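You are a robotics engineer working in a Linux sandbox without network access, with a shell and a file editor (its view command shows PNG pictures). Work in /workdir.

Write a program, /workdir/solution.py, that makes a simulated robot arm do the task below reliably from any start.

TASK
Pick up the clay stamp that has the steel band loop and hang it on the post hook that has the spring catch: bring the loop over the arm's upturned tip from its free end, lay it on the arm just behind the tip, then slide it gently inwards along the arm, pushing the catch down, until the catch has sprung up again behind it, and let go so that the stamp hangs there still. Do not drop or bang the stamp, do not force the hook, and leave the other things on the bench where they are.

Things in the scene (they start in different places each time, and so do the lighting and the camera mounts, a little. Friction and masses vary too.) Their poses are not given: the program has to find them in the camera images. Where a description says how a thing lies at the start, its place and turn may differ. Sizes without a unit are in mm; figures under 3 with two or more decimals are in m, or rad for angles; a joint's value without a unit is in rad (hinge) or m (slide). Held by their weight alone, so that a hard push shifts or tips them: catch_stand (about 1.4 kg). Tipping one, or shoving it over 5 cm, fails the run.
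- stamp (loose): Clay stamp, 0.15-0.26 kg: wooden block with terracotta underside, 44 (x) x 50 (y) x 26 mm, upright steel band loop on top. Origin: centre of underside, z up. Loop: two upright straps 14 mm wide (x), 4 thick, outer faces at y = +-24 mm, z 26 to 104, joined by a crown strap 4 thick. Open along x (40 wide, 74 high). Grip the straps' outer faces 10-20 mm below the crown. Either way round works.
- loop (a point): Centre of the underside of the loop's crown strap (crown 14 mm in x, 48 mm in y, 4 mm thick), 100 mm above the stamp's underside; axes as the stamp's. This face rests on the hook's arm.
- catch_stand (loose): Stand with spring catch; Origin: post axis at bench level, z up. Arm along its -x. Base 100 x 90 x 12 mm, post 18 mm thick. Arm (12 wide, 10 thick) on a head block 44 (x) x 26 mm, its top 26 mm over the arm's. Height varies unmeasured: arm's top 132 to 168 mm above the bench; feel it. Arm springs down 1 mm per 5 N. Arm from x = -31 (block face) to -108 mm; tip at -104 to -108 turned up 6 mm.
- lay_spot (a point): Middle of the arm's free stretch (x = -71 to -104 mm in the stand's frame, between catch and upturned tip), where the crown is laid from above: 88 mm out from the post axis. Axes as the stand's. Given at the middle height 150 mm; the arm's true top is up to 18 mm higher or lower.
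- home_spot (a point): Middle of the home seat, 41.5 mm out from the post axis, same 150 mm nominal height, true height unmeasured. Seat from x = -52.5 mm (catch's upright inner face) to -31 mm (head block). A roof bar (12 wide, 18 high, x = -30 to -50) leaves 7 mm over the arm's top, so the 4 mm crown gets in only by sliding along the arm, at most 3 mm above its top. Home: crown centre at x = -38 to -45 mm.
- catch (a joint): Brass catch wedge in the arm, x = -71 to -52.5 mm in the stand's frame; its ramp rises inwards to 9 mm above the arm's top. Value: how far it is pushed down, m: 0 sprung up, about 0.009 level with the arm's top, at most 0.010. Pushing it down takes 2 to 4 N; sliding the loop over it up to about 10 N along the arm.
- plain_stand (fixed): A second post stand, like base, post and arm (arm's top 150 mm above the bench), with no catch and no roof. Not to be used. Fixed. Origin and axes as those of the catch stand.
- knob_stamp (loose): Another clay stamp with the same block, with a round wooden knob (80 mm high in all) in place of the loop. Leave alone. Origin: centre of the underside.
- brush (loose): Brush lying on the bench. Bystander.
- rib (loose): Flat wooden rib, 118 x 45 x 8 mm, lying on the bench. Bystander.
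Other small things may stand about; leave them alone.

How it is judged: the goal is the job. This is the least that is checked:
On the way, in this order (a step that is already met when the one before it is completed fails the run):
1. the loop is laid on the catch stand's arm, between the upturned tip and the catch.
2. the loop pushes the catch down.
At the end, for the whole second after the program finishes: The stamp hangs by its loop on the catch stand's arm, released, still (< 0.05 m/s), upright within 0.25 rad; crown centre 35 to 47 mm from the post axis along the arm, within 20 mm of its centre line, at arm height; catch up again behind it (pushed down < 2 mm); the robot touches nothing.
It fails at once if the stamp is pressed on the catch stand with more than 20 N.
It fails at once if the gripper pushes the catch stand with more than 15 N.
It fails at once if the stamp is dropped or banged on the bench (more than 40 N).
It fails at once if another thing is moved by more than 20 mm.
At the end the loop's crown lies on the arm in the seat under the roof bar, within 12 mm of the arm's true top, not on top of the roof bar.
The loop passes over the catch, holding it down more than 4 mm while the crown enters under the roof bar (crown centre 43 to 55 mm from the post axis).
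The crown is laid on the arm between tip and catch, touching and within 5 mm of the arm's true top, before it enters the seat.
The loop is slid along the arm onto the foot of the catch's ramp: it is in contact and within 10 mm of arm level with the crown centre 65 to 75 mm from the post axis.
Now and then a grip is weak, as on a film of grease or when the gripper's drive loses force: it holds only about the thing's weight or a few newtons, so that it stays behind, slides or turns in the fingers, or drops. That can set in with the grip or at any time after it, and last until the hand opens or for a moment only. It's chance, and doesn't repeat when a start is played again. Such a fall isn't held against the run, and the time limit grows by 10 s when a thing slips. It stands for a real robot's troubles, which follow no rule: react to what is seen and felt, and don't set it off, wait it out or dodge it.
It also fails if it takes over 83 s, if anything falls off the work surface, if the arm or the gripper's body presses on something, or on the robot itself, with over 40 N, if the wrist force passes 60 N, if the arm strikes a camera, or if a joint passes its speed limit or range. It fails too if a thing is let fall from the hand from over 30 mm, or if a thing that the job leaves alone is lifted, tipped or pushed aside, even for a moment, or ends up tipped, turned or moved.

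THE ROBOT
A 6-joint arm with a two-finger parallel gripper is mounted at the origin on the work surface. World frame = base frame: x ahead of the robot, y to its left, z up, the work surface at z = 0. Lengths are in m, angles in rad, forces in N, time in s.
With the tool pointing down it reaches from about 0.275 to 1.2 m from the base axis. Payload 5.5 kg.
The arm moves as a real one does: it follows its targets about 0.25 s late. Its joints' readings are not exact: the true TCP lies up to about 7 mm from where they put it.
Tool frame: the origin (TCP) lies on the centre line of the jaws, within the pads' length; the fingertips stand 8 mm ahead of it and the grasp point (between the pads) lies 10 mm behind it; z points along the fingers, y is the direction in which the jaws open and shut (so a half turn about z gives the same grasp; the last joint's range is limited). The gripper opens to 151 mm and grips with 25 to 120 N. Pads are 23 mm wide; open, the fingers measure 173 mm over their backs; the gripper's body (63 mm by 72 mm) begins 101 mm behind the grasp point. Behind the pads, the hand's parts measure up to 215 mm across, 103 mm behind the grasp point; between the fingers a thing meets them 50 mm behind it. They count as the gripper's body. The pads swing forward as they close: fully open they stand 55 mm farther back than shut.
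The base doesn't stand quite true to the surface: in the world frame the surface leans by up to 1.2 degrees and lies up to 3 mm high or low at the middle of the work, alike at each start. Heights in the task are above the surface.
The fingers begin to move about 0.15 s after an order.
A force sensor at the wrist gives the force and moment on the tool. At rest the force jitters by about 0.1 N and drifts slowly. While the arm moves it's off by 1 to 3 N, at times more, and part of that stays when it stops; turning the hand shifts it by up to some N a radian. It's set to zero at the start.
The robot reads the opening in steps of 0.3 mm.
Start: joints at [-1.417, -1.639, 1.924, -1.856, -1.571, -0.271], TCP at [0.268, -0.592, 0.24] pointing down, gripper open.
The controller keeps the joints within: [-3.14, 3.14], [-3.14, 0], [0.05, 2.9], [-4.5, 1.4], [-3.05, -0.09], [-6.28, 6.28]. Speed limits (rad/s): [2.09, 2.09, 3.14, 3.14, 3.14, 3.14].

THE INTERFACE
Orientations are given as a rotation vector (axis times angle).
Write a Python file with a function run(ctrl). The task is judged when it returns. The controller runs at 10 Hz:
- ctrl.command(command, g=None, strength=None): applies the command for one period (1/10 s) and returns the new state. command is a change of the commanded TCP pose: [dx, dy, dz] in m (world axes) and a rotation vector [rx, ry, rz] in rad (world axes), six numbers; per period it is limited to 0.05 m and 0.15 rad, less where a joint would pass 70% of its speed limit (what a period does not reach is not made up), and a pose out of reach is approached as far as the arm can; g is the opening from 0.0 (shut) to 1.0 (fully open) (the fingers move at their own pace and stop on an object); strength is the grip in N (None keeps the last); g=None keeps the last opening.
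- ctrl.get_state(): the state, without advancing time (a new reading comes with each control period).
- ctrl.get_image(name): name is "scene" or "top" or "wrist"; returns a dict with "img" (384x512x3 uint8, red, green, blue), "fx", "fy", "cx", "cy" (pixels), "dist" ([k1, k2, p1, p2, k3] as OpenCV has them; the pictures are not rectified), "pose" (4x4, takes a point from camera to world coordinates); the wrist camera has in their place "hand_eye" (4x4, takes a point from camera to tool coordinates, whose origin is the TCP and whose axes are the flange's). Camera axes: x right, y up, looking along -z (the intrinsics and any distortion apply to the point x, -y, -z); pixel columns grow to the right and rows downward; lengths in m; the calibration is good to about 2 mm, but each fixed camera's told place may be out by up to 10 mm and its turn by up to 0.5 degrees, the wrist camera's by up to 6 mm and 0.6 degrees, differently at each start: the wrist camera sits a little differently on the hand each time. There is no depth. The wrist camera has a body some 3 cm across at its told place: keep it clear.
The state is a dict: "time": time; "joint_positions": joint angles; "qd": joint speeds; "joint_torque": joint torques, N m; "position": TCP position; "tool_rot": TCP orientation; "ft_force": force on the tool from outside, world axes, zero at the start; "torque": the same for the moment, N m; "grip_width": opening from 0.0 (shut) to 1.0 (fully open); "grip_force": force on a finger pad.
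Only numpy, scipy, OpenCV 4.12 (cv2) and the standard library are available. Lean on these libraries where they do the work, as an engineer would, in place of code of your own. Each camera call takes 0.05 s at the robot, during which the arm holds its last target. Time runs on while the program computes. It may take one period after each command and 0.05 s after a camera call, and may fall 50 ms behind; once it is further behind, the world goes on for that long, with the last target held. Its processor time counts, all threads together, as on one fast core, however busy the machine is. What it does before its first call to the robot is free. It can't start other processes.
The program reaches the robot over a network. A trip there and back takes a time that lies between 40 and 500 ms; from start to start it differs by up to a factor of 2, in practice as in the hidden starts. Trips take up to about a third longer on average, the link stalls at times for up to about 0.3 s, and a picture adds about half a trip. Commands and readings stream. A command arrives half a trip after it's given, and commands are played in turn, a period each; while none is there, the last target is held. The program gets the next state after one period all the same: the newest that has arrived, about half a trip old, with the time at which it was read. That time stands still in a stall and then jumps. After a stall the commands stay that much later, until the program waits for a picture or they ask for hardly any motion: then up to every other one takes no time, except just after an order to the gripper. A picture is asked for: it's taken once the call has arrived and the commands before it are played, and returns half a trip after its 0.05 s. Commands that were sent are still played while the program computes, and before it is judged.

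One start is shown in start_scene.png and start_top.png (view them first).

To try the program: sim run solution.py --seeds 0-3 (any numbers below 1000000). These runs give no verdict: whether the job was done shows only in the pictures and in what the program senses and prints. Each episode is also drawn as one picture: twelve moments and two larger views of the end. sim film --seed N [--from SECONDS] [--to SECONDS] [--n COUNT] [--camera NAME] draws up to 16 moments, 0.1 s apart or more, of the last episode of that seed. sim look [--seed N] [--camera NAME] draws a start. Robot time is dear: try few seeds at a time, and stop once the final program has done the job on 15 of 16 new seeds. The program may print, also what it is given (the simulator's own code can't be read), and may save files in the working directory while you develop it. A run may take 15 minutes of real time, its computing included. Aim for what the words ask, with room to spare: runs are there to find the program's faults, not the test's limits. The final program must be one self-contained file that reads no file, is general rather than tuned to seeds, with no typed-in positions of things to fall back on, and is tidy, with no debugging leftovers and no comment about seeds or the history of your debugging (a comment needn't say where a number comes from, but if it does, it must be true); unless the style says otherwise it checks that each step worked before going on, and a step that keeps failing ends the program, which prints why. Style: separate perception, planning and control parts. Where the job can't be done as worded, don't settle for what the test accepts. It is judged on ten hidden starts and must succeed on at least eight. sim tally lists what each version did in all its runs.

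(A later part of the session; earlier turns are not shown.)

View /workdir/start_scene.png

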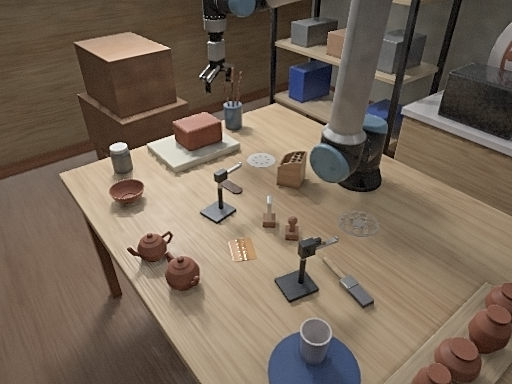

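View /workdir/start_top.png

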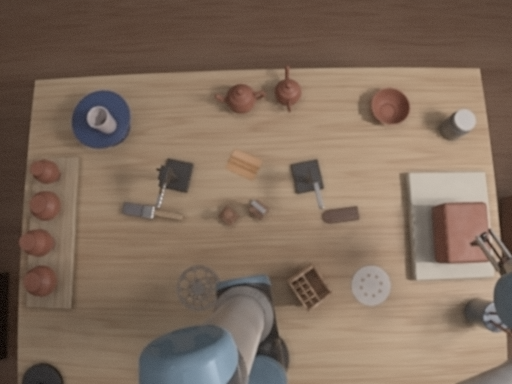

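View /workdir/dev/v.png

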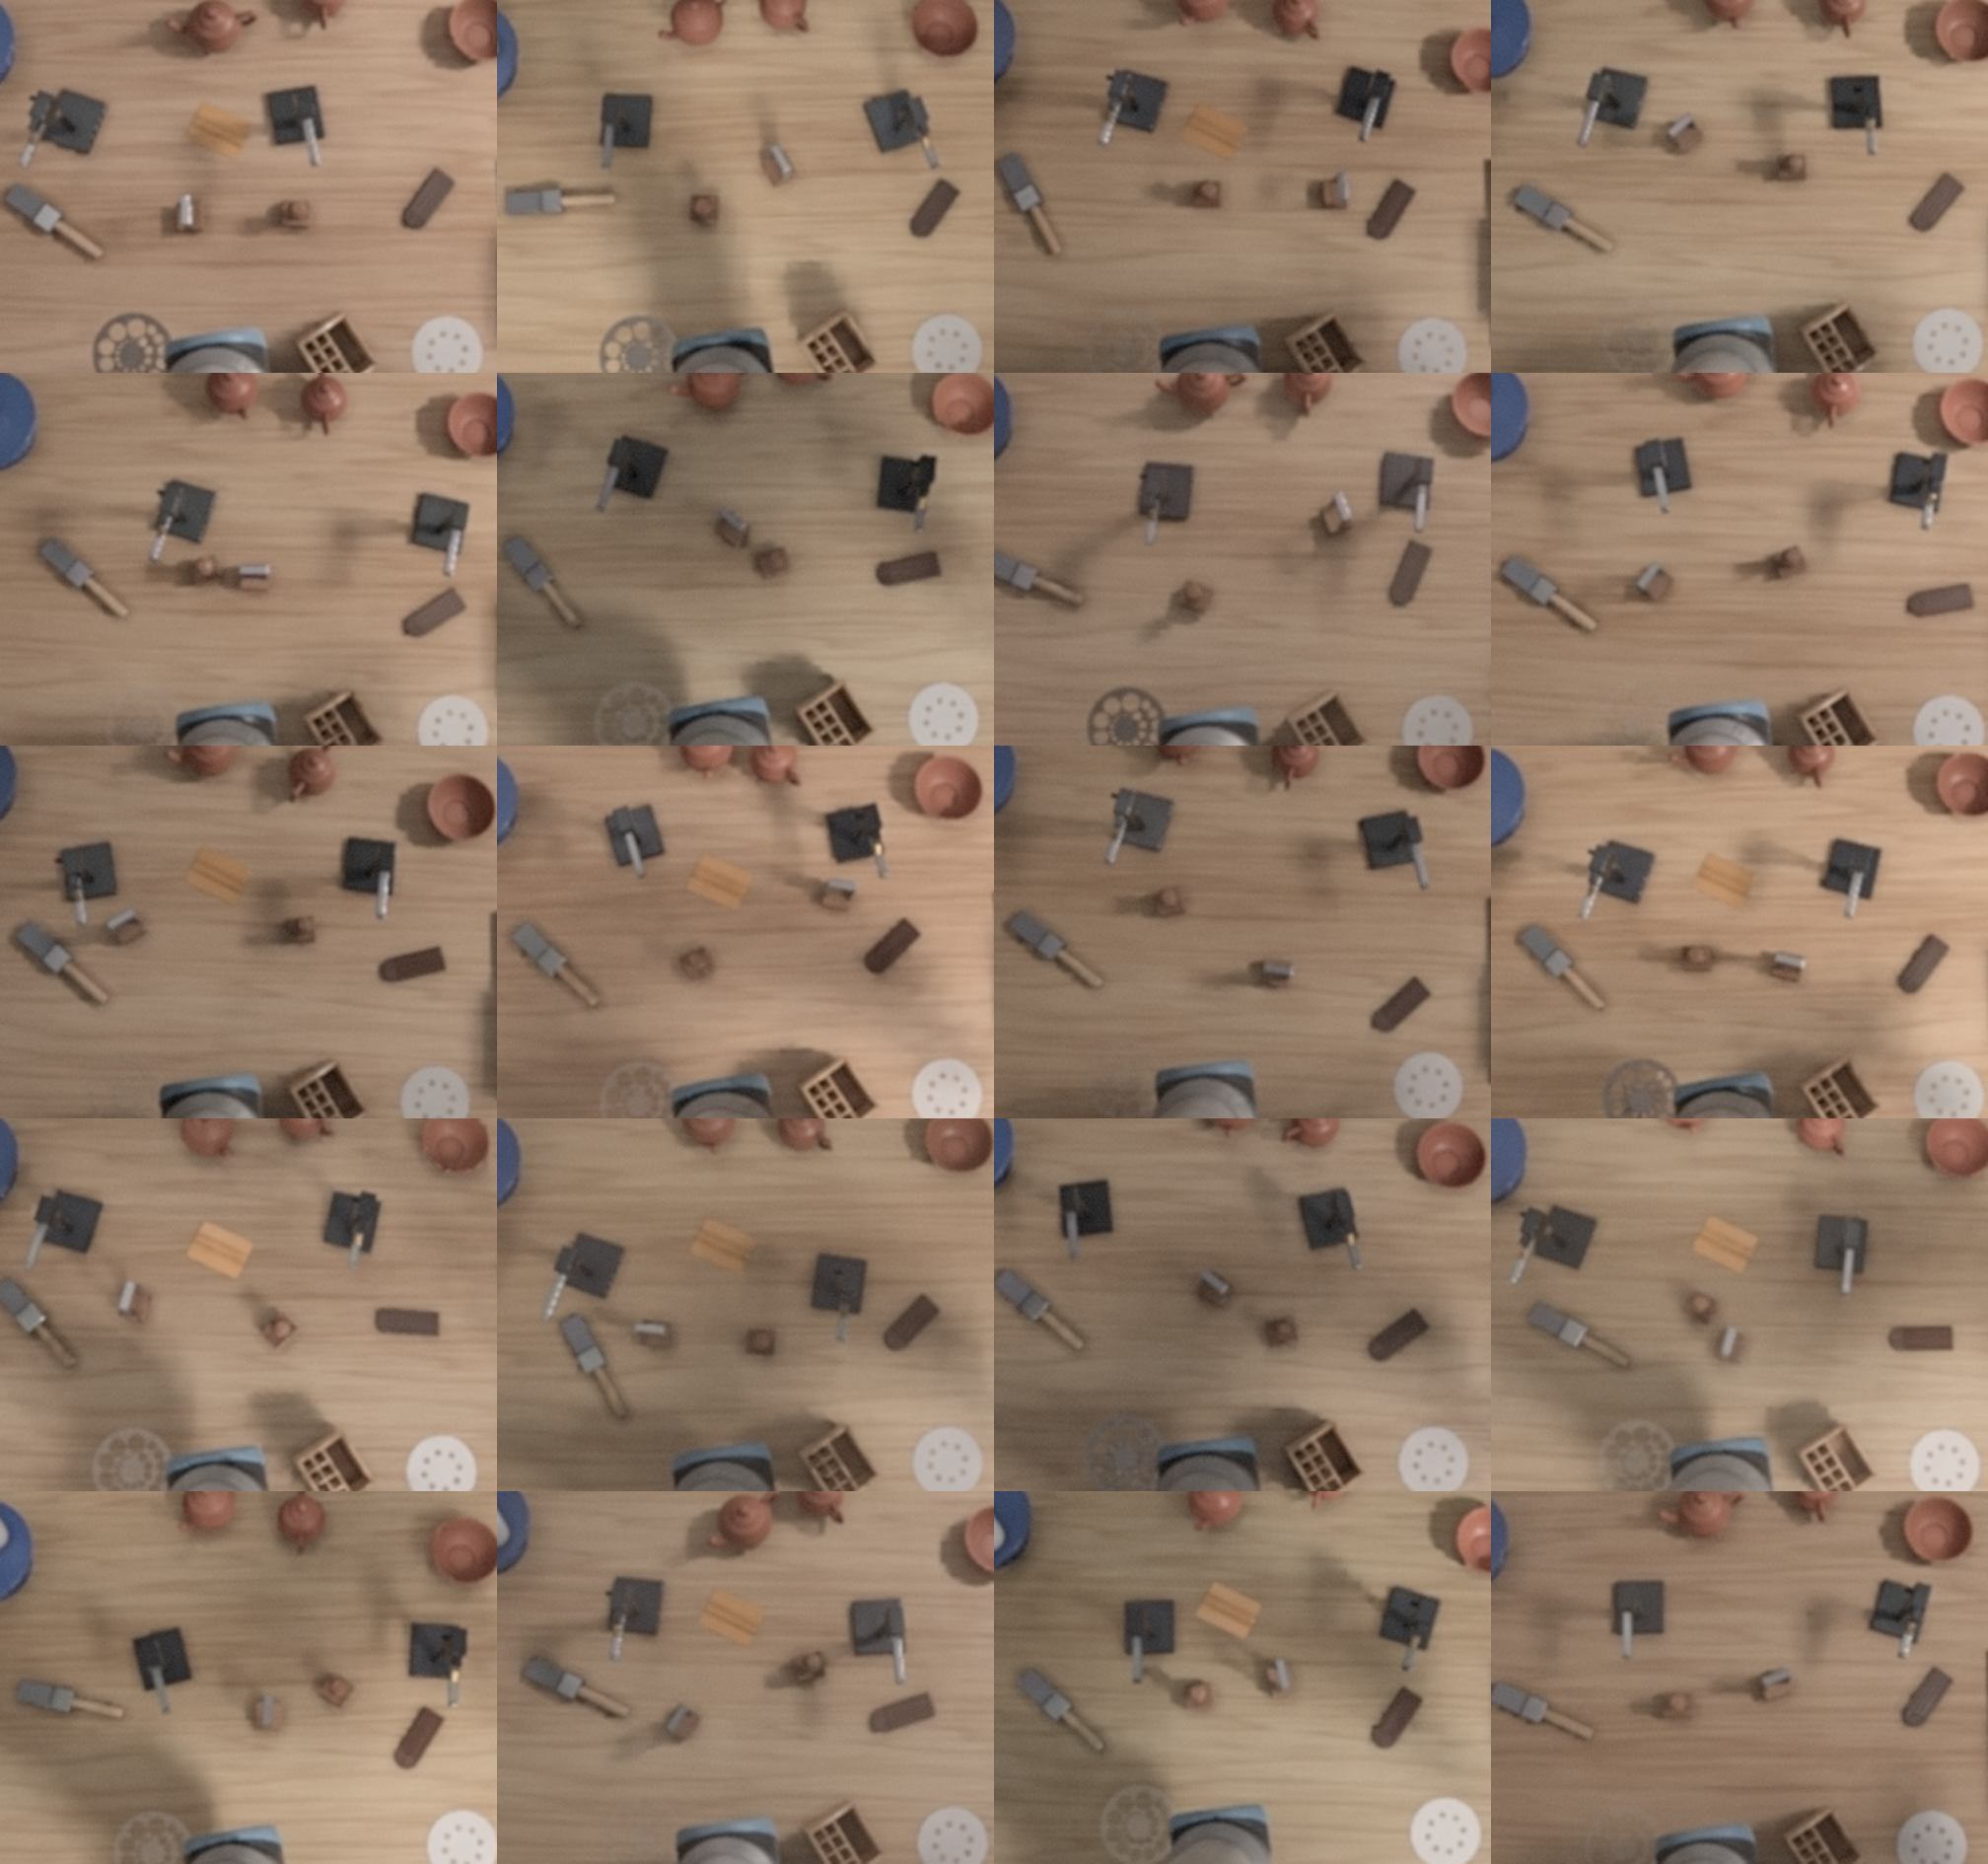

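```bash
cd /workdir; python3 - <<'E'
import pickle,cv2,numpy as np
np.set_printoptions(precision=4,suppress=True,linewidth=160)
out,log=pickle.load(open('dev/data/a_385.623.pkl','rb'))
for s in log[14:]: print(round(s['time'],3),s['position'],s['ft_force'].round(2),round(s['grip_width']*151,1),np.abs(s['qd']).max().round(3))
ims=[cv2.resize(out[i]['img'][170:300,80:460,::-1],None,fx=5,fy=5,interpolation=cv2.INTER_CUBIC) for i in (4,5,6)]
cv2.imwrite('dev/v.png',(255*(np.vstack(ims)/255.)**0.7).astype('uint8'))
E
```

View /workdir/dev/v.png

```text
2.125 [ 0.3745 -0.379   0.2512] [-0.75  2.31  0.15] 150.9 0.471
2.217 [ 0.3866 -0.3543  0.2525] [ 1.85  0.77 -1.52] 150.9 0.486
2.325 [ 0.4005 -0.326   0.2538] [0.9  0.7  0.77] 150.9 0.491
2.425 [ 0.4126 -0.3011  0.255 ] [-0.02 -0.29  0.24] 150.9 0.48
2.525 [ 0.4237 -0.278   0.2562] [-0.35  2.13  1.63] 150.9 0.454
2.625 [ 0.4335 -0.2572  0.2572] [0.75 1.63 1.51] 150.9 0.41
2.725 [ 0.442  -0.2393  0.2581] [ 0.81 -0.49  0.76] 150.9 0.353
2.825 [ 0.4488 -0.2247  0.2588] [0.4  0.71 0.64] 150.9 0.279
2.925 [ 0.4538 -0.2139  0.2594] [-0.15  0.85  0.26] 150.9 0.191
3.008 [ 0.4564 -0.208   0.2596] [-0.29  1.1  -0.09] 150.9 0.12
3.125 [ 0.4585 -0.2035  0.2598] [0.4  0.54 0.3 ] 150.9 0.056
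3.225 [ 0.4593 -0.2017  0.2599] [ 0.79  0.71 -0.26] 150.9 0.027
3.317 [ 0.4596 -0.2008  0.26  ] [ 0.13  0.54 -0.15] 150.9 0.014
3.683 [ 0.46 -0.2   0.26] [ 0.31  0.61 -0.11] 150.9 0.001
3.783 [ 0.46   -0.1999  0.26  ] [ 0.36  0.54 -0.25] 150.9 0.009
3.875 [ 0.4598 -0.1983  0.2606] [-0.05 -0.08 -1.07] 150.9 0.047
3.983 [ 0.4592 -0.1918  0.2632] [-0.41 -0.26 -0.97] 150.9 0.126
4.083 [ 0.4583 -0.18    0.2679] [ 0.26 -0.73 -0.78] 150.9 0.224
4.183 [ 0.4569 -0.1622  0.275 ] [-0.14 -0.86 -0.32] 150.9 0.313
4.283 [ 0.4552 -0.1401  0.284 ] [ 0.68  0.18 -0.72] 150.9 0.398
4.383 [ 0.4531 -0.1146  0.2942] [0.32 1.06 1.38] 150.9 0.468
4.483 [ 0.4508 -0.0876  0.305 ] [0.3  1.24 0.7 ] 150.9 0.498
4.575 [ 0.4485 -0.0636  0.3146] [1.68 0.73 1.77] 150.9 0.485
4.675 [ 0.4459 -0.0405  0.3239] [ 0.96 -0.02 -0.33] 150.9 0.417
4.767 [ 0.4438 -0.0241  0.3305] [0.59 1.15 0.7 ] 150.9 0.308
4.883 [ 0.4419 -0.011   0.3358] [0.34 0.92 0.6 ] 150.9 0.161
4.975 [ 0.441  -0.0057  0.3378] [0.02 0.4  0.55] 150.9 0.087
5.075 [ 0.4405 -0.0027  0.339 ] [-0.1   0.91  0.02] 150.9 0.044
5.175 [ 0.4403 -0.0013  0.3395] [0.26 0.64 0.48] 150.9 0.02
5.508 [ 0.44   -0.0001  0.34  ] [0.34 0.69 0.34] 150.9 0.003
5.6 [ 0.44   -0.0001  0.3399] [0.14 0.93 0.63] 150.9 0.013
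5.683 [ 0.4401 -0.0001  0.3385] [0.31 0.82 1.08] 149.7 0.063
5.808 [ 0.4404 -0.0002  0.3291] [-0.28  0.15  1.12] 135.8 0.215
5.908 [ 0.4407 -0.0003  0.3133] [-0.87  1.89  0.54] 120.4 0.345
6.0 [ 0.441  -0.0004  0.2934] [-1.08 -0.95  1.44] 103.4 0.433
6.1 [ 0.4412 -0.0005  0.2684] [-0.07  1.18 -0.09] 90.8 0.472
6.208 [ 0.4411 -0.0005  0.2421] [-0.17  1.25 -0.25] 90.5 0.42
6.3 [ 0.4407 -0.0003  0.2246] [ 0.62  0.57 -2.1 ] 90.5 0.307
6.4 [ 0.4403 -0.0001  0.2123] [ 0.08  1.66 -0.32] 90.5 0.177
6.508 [ 0.4401 -0.      0.2056] [ 0.82  0.15 -0.6 ] 90.5 0.087
6.6 [0.44   0.     0.2029] [ 0.53  0.81 -0.55] 90.5 0.045
6.7 [ 0.44   -0.      0.2013] [-0.    0.16  0.27] 90.5 0.021
7.033 [0.44   0.     0.2001] [0.74 0.82 0.15] 90.5 0.001
7.133 [0.44   0.0001 0.2001] [0.36 0.65 0.39] 90.5 0.016
7.233 [0.4402 0.002  0.2006] [ 0.27 -0.85 -1.04] 85.5 0.087
7.308 [0.4406 0.0061 0.2018] [-0.55 -1.19 -0.31] 73.8 0.174
7.433 [0.4423 0.0198 0.2059] [ 0.1  -0.67 -0.28] 53.6 0.357
7.525 [0.4443 0.0359 0.2108] [-0.93 -1.4  -0.72] 48.3 0.482
7.617 [0.4468 0.0562 0.217 ] [-0.9  -0.8  -1.38] 48.3 0.577
7.733 [0.4503 0.0862 0.2261] [-0.66 -0.93  1.88] 48.3 0.636
7.817 [0.4528 0.1087 0.233 ] [-1.59  1.22  2.68] 48.3 0.629
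7.933 [0.4558 0.1392 0.2423] [ 0.17 -0.06  1.32] 48.3 0.558
8.033 [0.4578 0.1618 0.249 ] [-0.91  3.18  0.23] 48.3 0.443
8.125 [0.4589 0.1776 0.2537] [1.18 1.88 0.36] 48.3 0.308
8.225 [0.4596 0.1885 0.2568] [-0.03  2.09 -0.26] 48.3 0.173
8.333 [0.4599 0.1948 0.2586] [0.01 0.74 0.3 ] 48.3 0.082
8.433 [0.4599 0.1975 0.2593] [ 0.2   1.04 -0.09] 48.3 0.04
8.525 [0.46   0.1988 0.2596] [-0.06  0.77 -0.11] 48.3 0.02
```

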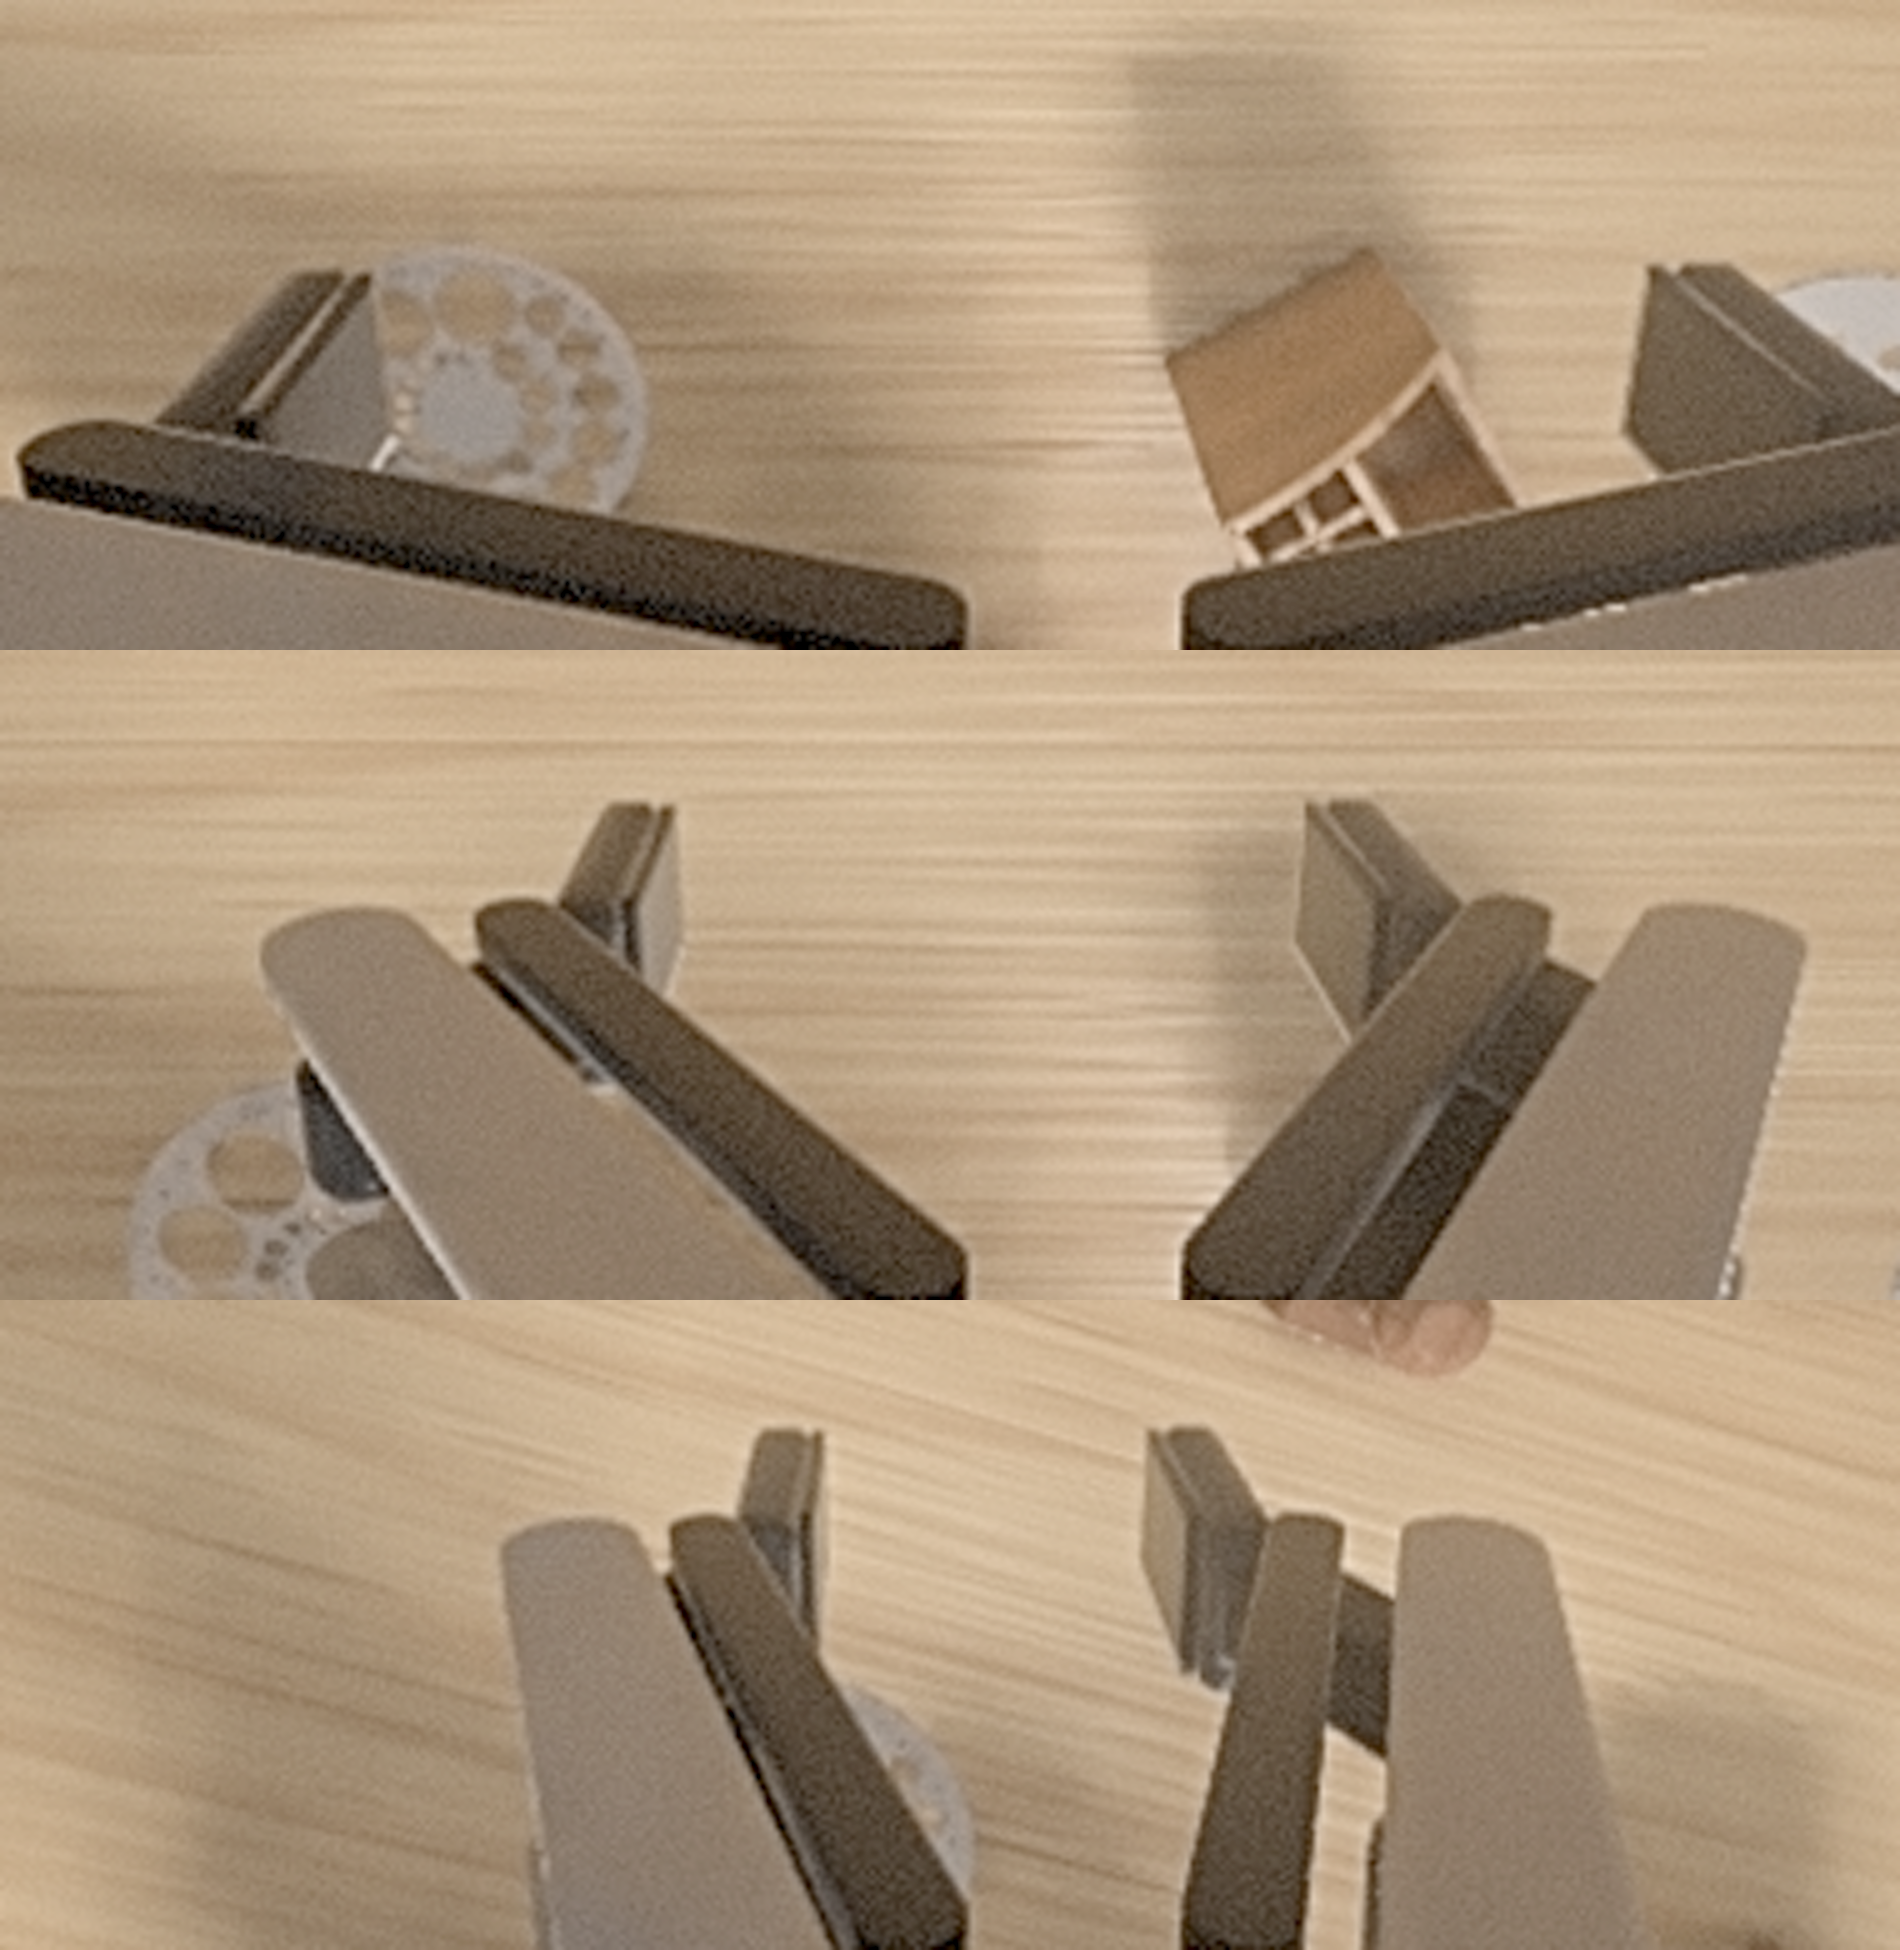

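```bash
cd /workdir; cat > dev/probe2.py <<'E'
import numpy as np, pickle, cv2
from scipy.spatial.transform import Rotation as R
from scipy import ndimage
def down(yaw,tilt=0): return R.from_euler('z',yaw)*R.from_euler('y',-tilt)*R.from_euler('x',np.pi)
def stands(im):
    K=np.array([[im['fx'],0,im['cx']],[0,im['fy'],im['cy']],[0,0,1]]);T=im['pose']@np.diag([1,-1,-1,1])
    g=np.stack(np.meshgrid(np.arange(.4,.8,.003),np.arange(-.45,.45,.003),[.012],indexing='ij'),-1)[:,:,0]
    c=(g.reshape(-1,3)-T[:3,3])@T[:3,:3]
    uv=cv2.projectPoints(c,np.zeros(3),np.zeros(3),K,im['dist'])[0].reshape(*g.shape[:2],2).astype('f4')
    p=cv2.remap(im['img'],uv,None,1).astype('f4'); f=cv2.blur(p[...,0]*2-p[...,2],(25,25)); out=[]
    for k in range(2):
        i=np.unravel_index(f.argmin(),f.shape); out.append(g[i]); f[np.linalg.norm(g-g[i],axis=-1)<.15]=999
    return sorted(out,key=lambda p:p[1])
def run(ctrl):
    s=ctrl.get_state()
    cur={'p':np.array(s['position']),'r':R.from_rotvec(s['tool_rot'])}
    out=[];log=[]
    def snap(n):
        im=dict(ctrl.get_image(n)); im['state']=ctrl.get_state(); im['name']=n; im['cmd']=(cur['p'].copy(),cur['r'].as_rotvec()); out.append(im); return im
    def move(p,r,g=None,v=0.45):
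        p=np.array(p); dr=(r*cur['r'].inv()).as_rotvec(); dp=p-cur['p']
        n=int(max(7,np.linalg.norm(dp)/v*15,np.linalg.norm(dr)/1.0*15))
        u=np.linspace(0,1,n+1); u=u*u*(3-2*u)
        for d in np.diff(u): log.append(ctrl.command(np.r_[dp*d,dr*d],g=g))
        cur['p']=p;cur['r']=r
        for i in range(4): log.append(ctrl.command(np.zeros(6)))
    st=stands(snap('top'));snap('wrist')
    m=np.mean(st,0)
    move([m[0]-.07,m[1],0.44],down(0,0.08)); snap('wrist')
    for p in st:
        for dy in (-.06,.06):
            move([p[0]-.095,p[1]+dy,0.25],down(0),g=0.48); snap('wrist')
    print(st,[round(o['state']['time'],2) for o in out])
    n='%.4f'%out[0]['pose'][0,3]; print(n)
    pickle.dump((out,log),open('/workdir/dev/data/b_%s.pkl'%n,'wb'))
E
sim run dev/probe2.py --seeds 4-9
```

```text
seed 4: ran (13.04 s)
  peaks (forces smoothed over 0.04 s; joint_speed as a share of its limit): {'wrist_N': 1.79, 'joint_speed': 0.4}
  printed:
    [array([ 0.583, -0.333,  0.012]), array([0.799, 0.447, 0.012])] [0.2, 0.43, 3.63, 5.97, 7.37, 10.32, 11.68]
    0.3054
seed 5: ran (11.24 s)
  peaks (forces smoothed over 0.04 s; joint_speed as a share of its limit): {'wrist_N': 2.02, 'joint_speed': 0.45}
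  printed:
    [array([0.67 , 0.183, 0.012]), array([0.799, 0.447, 0.012])] [0.12, 0.5, 4.42, 5.95, 7.26, 8.58, 9.89]
    0.3154
seed 6: ran (11.29 s)
  peaks (forces smoothed over 0.04 s; joint_speed as a share of its limit): {'wrist_N': 2.28, 'joint_speed': 0.46}
  printed:
    [array([0.64 , 0.126, 0.012]), array([0.76 , 0.447, 0.012])] [0.17, 0.4, 4.24, 5.89, 7.26, 8.6, 9.92]
    0.3409
seed 7: ran (13.54 s)
  peaks (forces smoothed over 0.04 s; joint_speed as a share of its limit): {'wrist_N': 1.44, 'joint_speed': 0.4}
  printed:
    [array([ 0.67 , -0.303,  0.012]), array([0.787, 0.447, 0.012])] [0.26, 0.62, 3.97, 6.34, 7.78, 10.65, 12.16]
    0.2991
seed 8: ran (12.32 s)
  peaks (forces smoothed over 0.04 s; joint_speed as a share of its limit): {'wrist_N': 2.67, 'joint_speed': 0.4}
  printed:
    [array([ 0.643, -0.237,  0.012]), array([0.799, 0.447, 0.012])] [0.17, 0.38, 3.69, 5.79, 7.13, 9.66, 10.97]
    0.3374
seed 9: ran (12.78 s)
  peaks (forces smoothed over 0.04 s; joint_speed as a share of its limit): {'wrist_N': 1.65, 'joint_speed': 0.4}
  printed:
    [array([ 0.706, -0.207,  0.012]), array([0.799, 0.447, 0.012])] [0.2, 0.48, 3.98, 6.08, 7.47, 9.95, 11.41]
    0.3186
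seed 4 drawn, picture: /workdir/pics/film_9_4.png
seed 5 drawn, picture: /workdir/pics/film_9_5.png
seed 6 drawn, picture: /workdir/pics/film_9_6.png
seed 7 drawn, picture: /workdir/pics/film_9_7.png
seed 8 drawn, picture: /workdir/pics/film_9_8.png
seed 9 drawn, picture: /workdir/pics/film_9_9.png
6 run
```

```bash
cd /workdir; python3 - <<'E'
import pickle,cv2,numpy as np
rows=[]
for n in ['0.3409','0.2991','0.3186','0.3054']:
    out,log=pickle.load(open(f'dev/data/b_{n}.pkl','rb'))
    rows.append(np.hstack([cv2.resize(out[i]['img'][0:200,x:x+240,::-1],None,fx=4,fy=4,interpolation=cv2.INTER_CUBIC) for i,x in ((3,90),(4,220))]))
for k in (0,1): cv2.imwrite(f'dev/v{k}.png',(255*(np.vstack(rows[2*k:2*k+2])/255.)**0.75).astype('uint8'))
ims=[pickle.load(open(f'dev/data/b_{n}.pkl','rb'))[0][2]['img'][:,:,::-1] for n in ['0.3054','0.3154','0.3409','0.2991','0.3374','0.3186']]
cv2.imwrite('dev/v.png',np.vstack([np.hstack(ims[:3]),np.hstack(ims[3:])]))
E
```

View /workdir/dev/v0.png

View /workdir/dev/v1.png

View /workdir/dev/v.png

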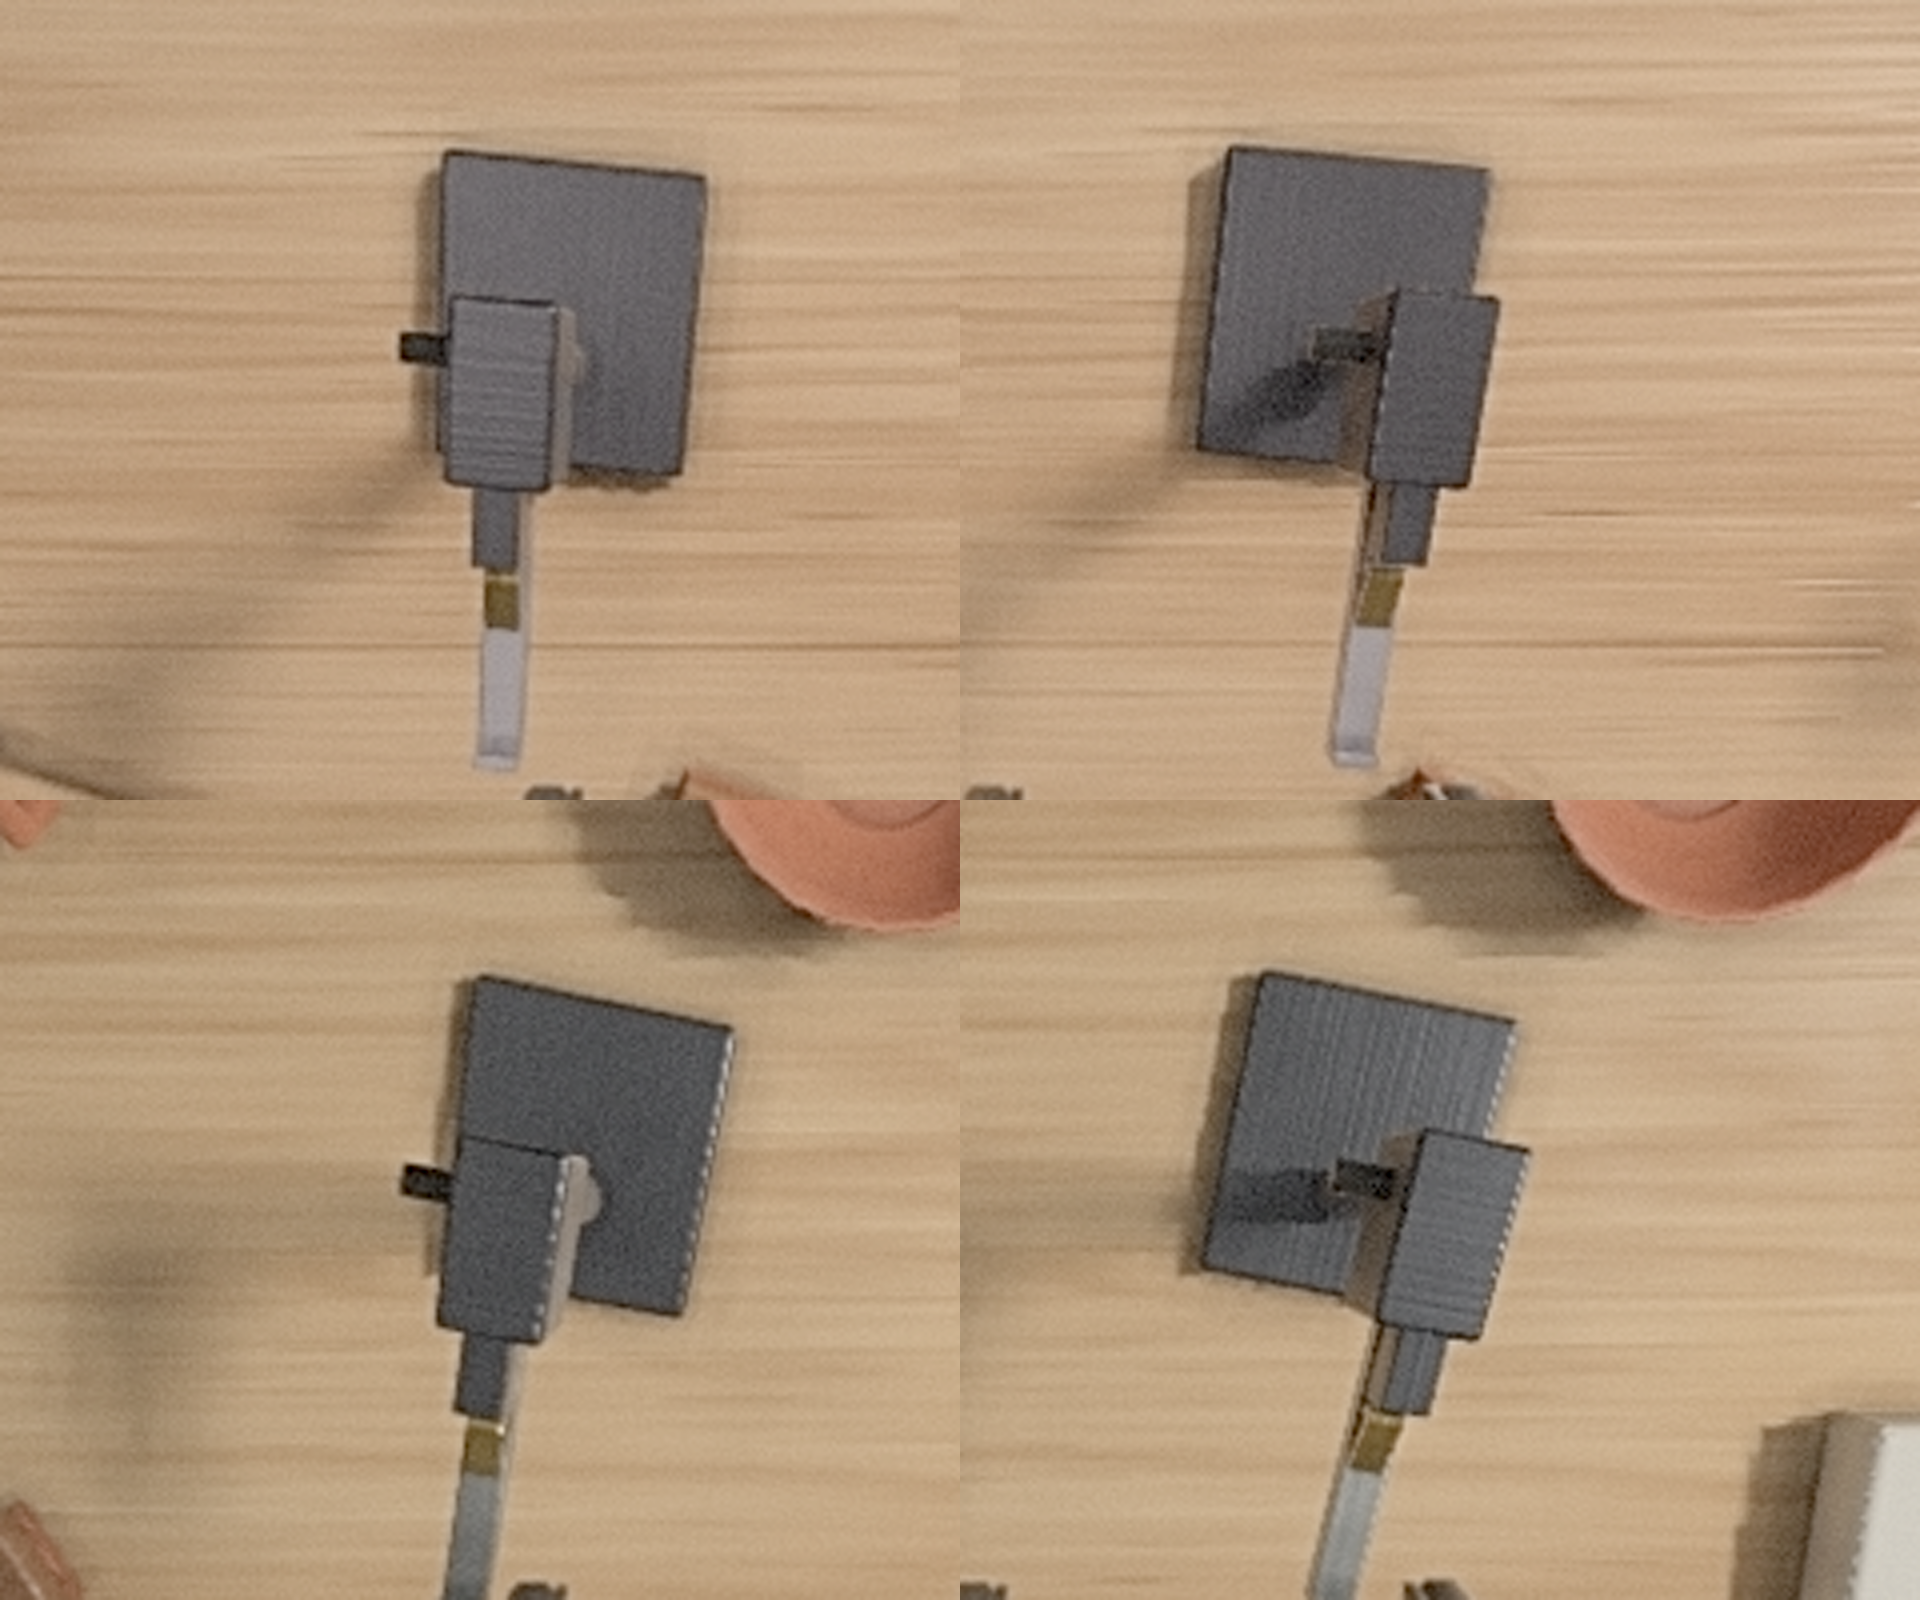

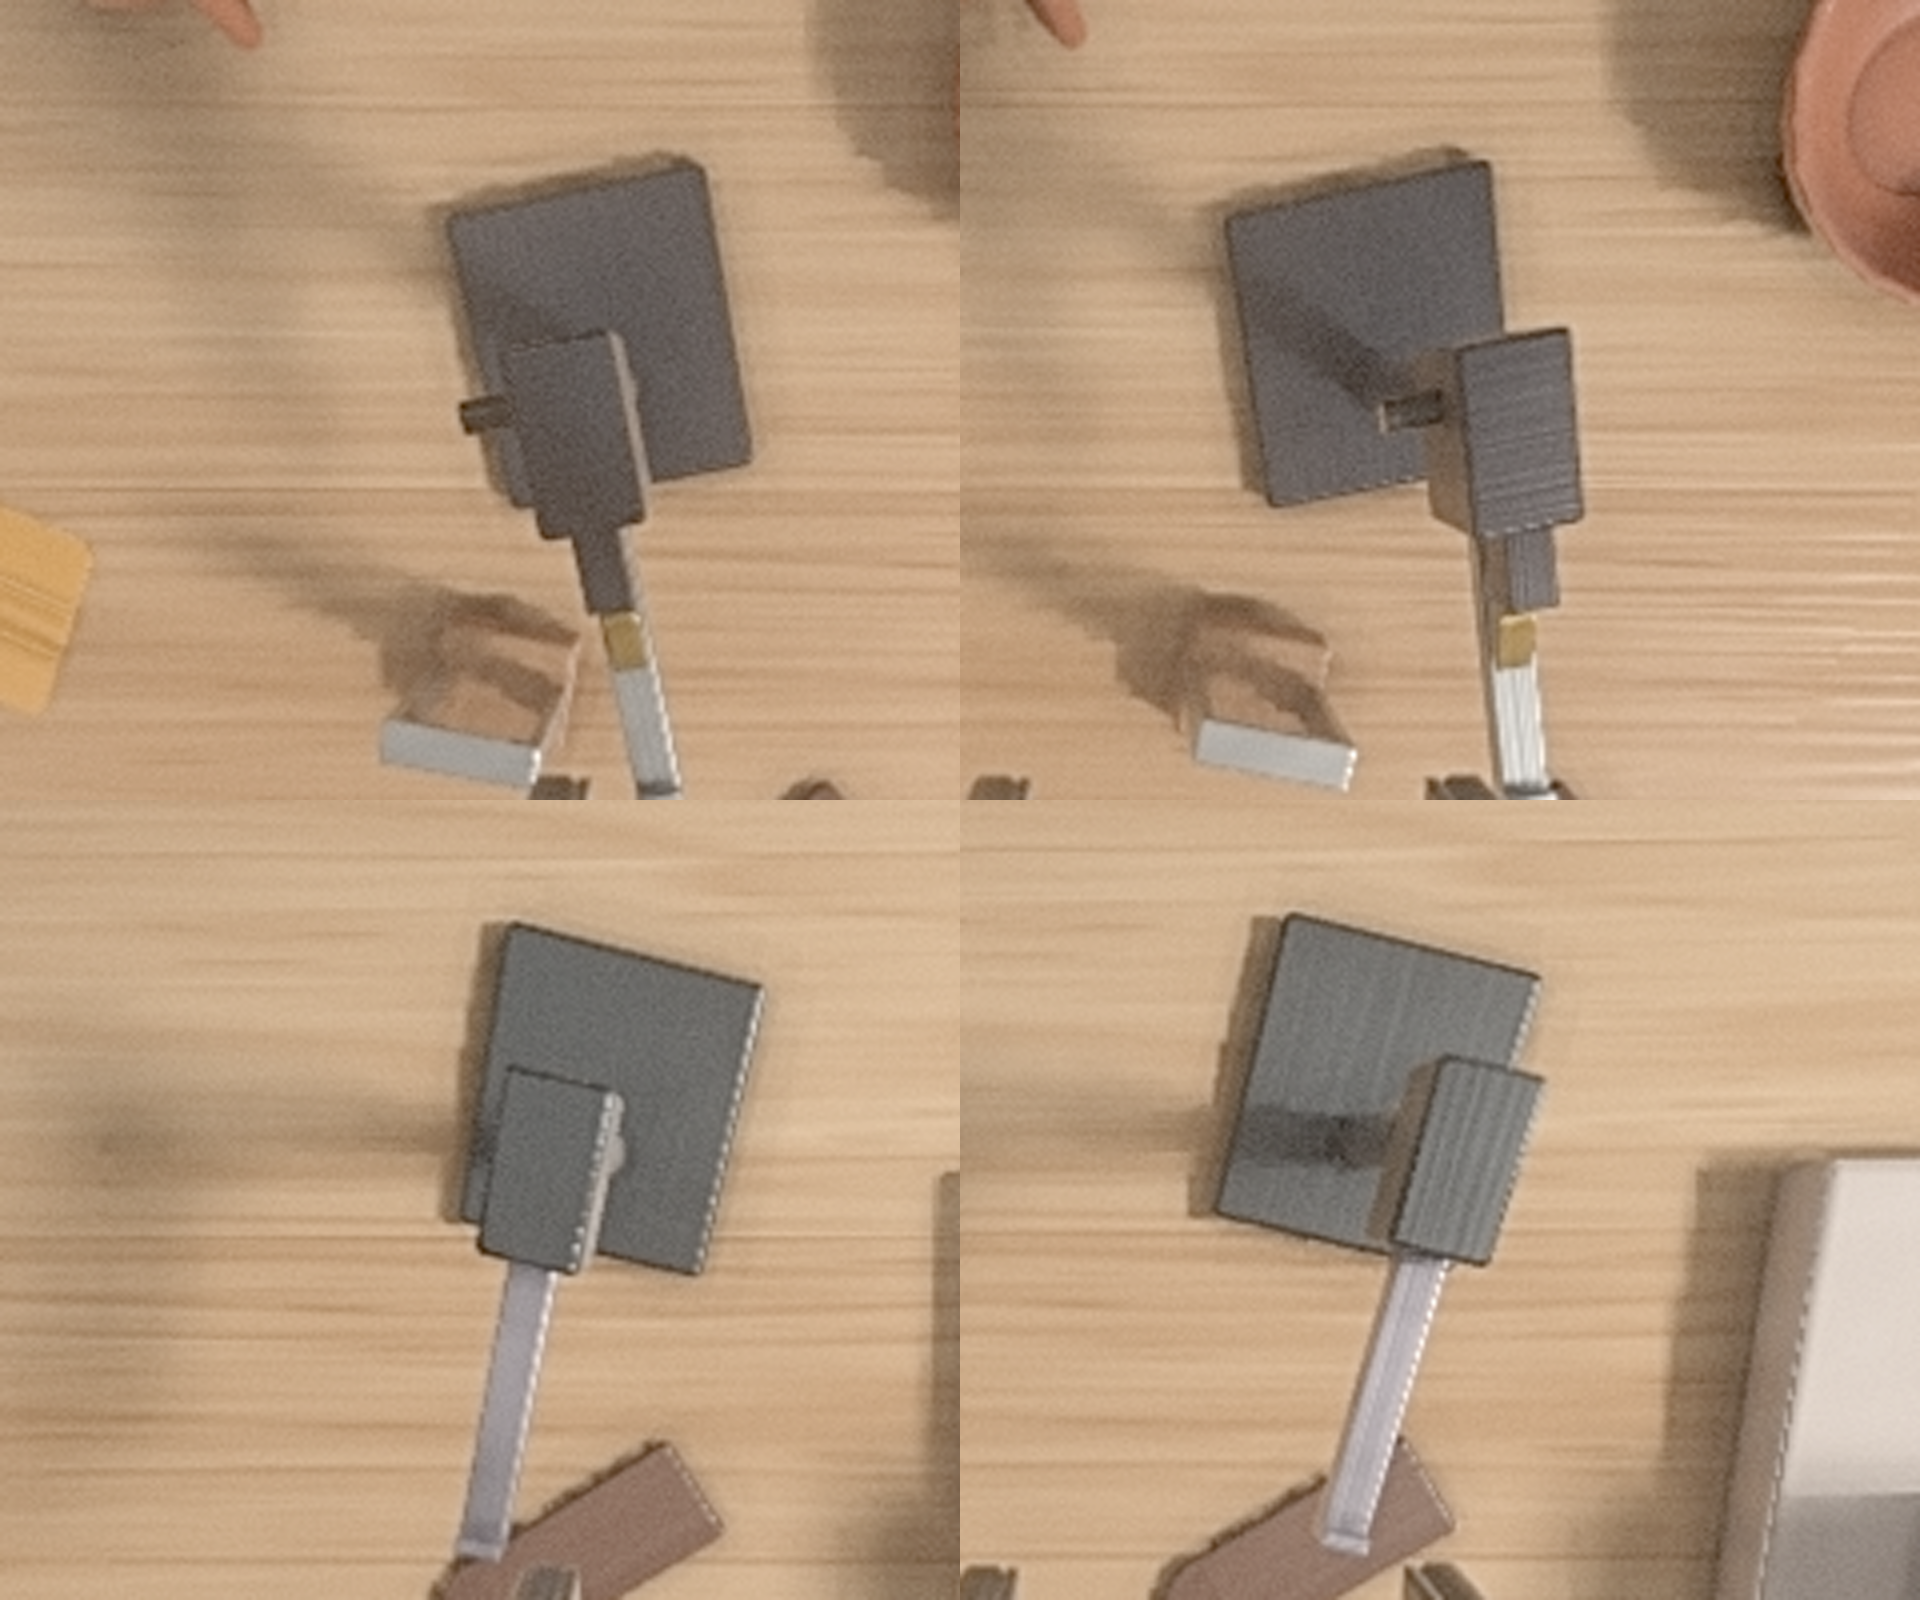

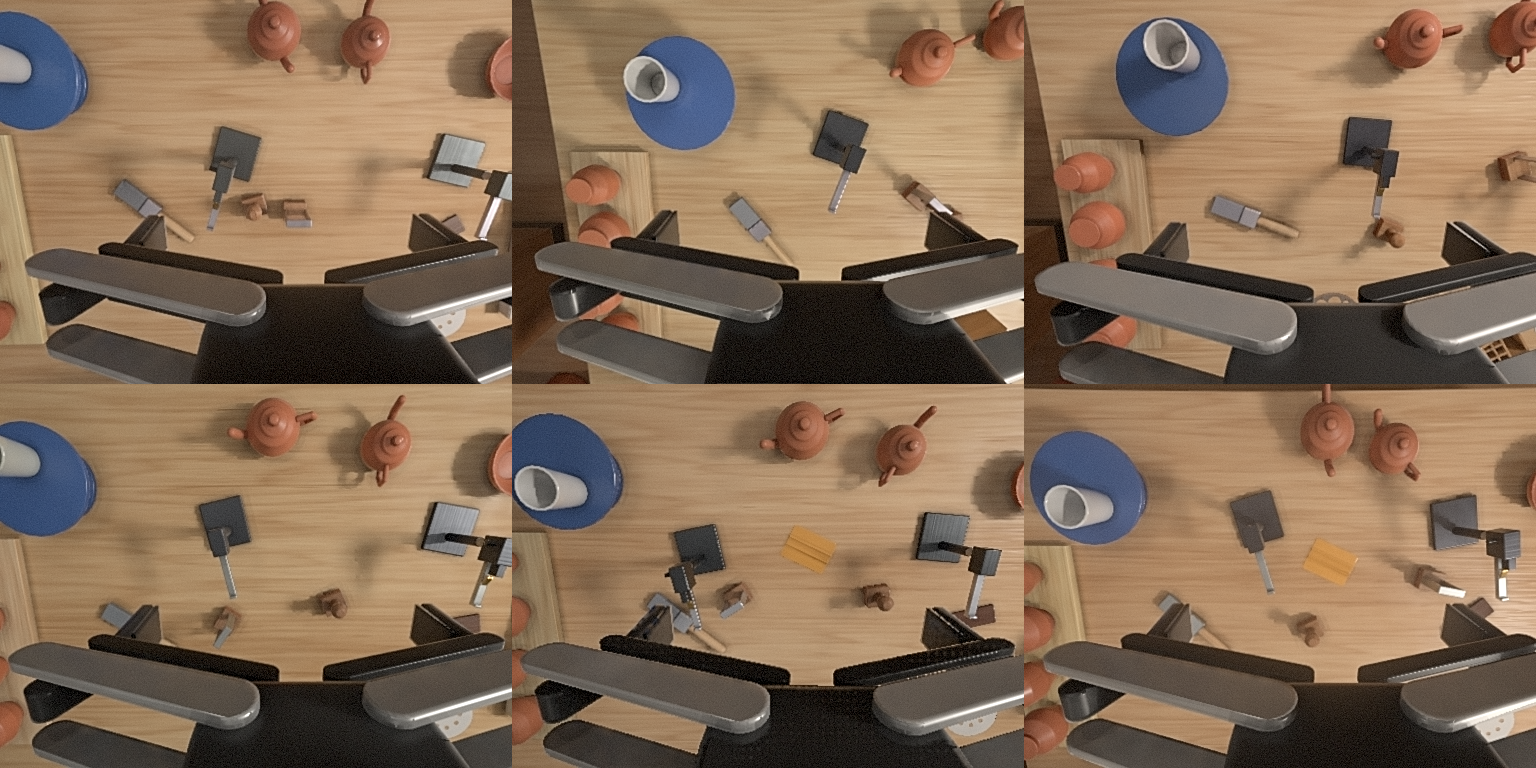

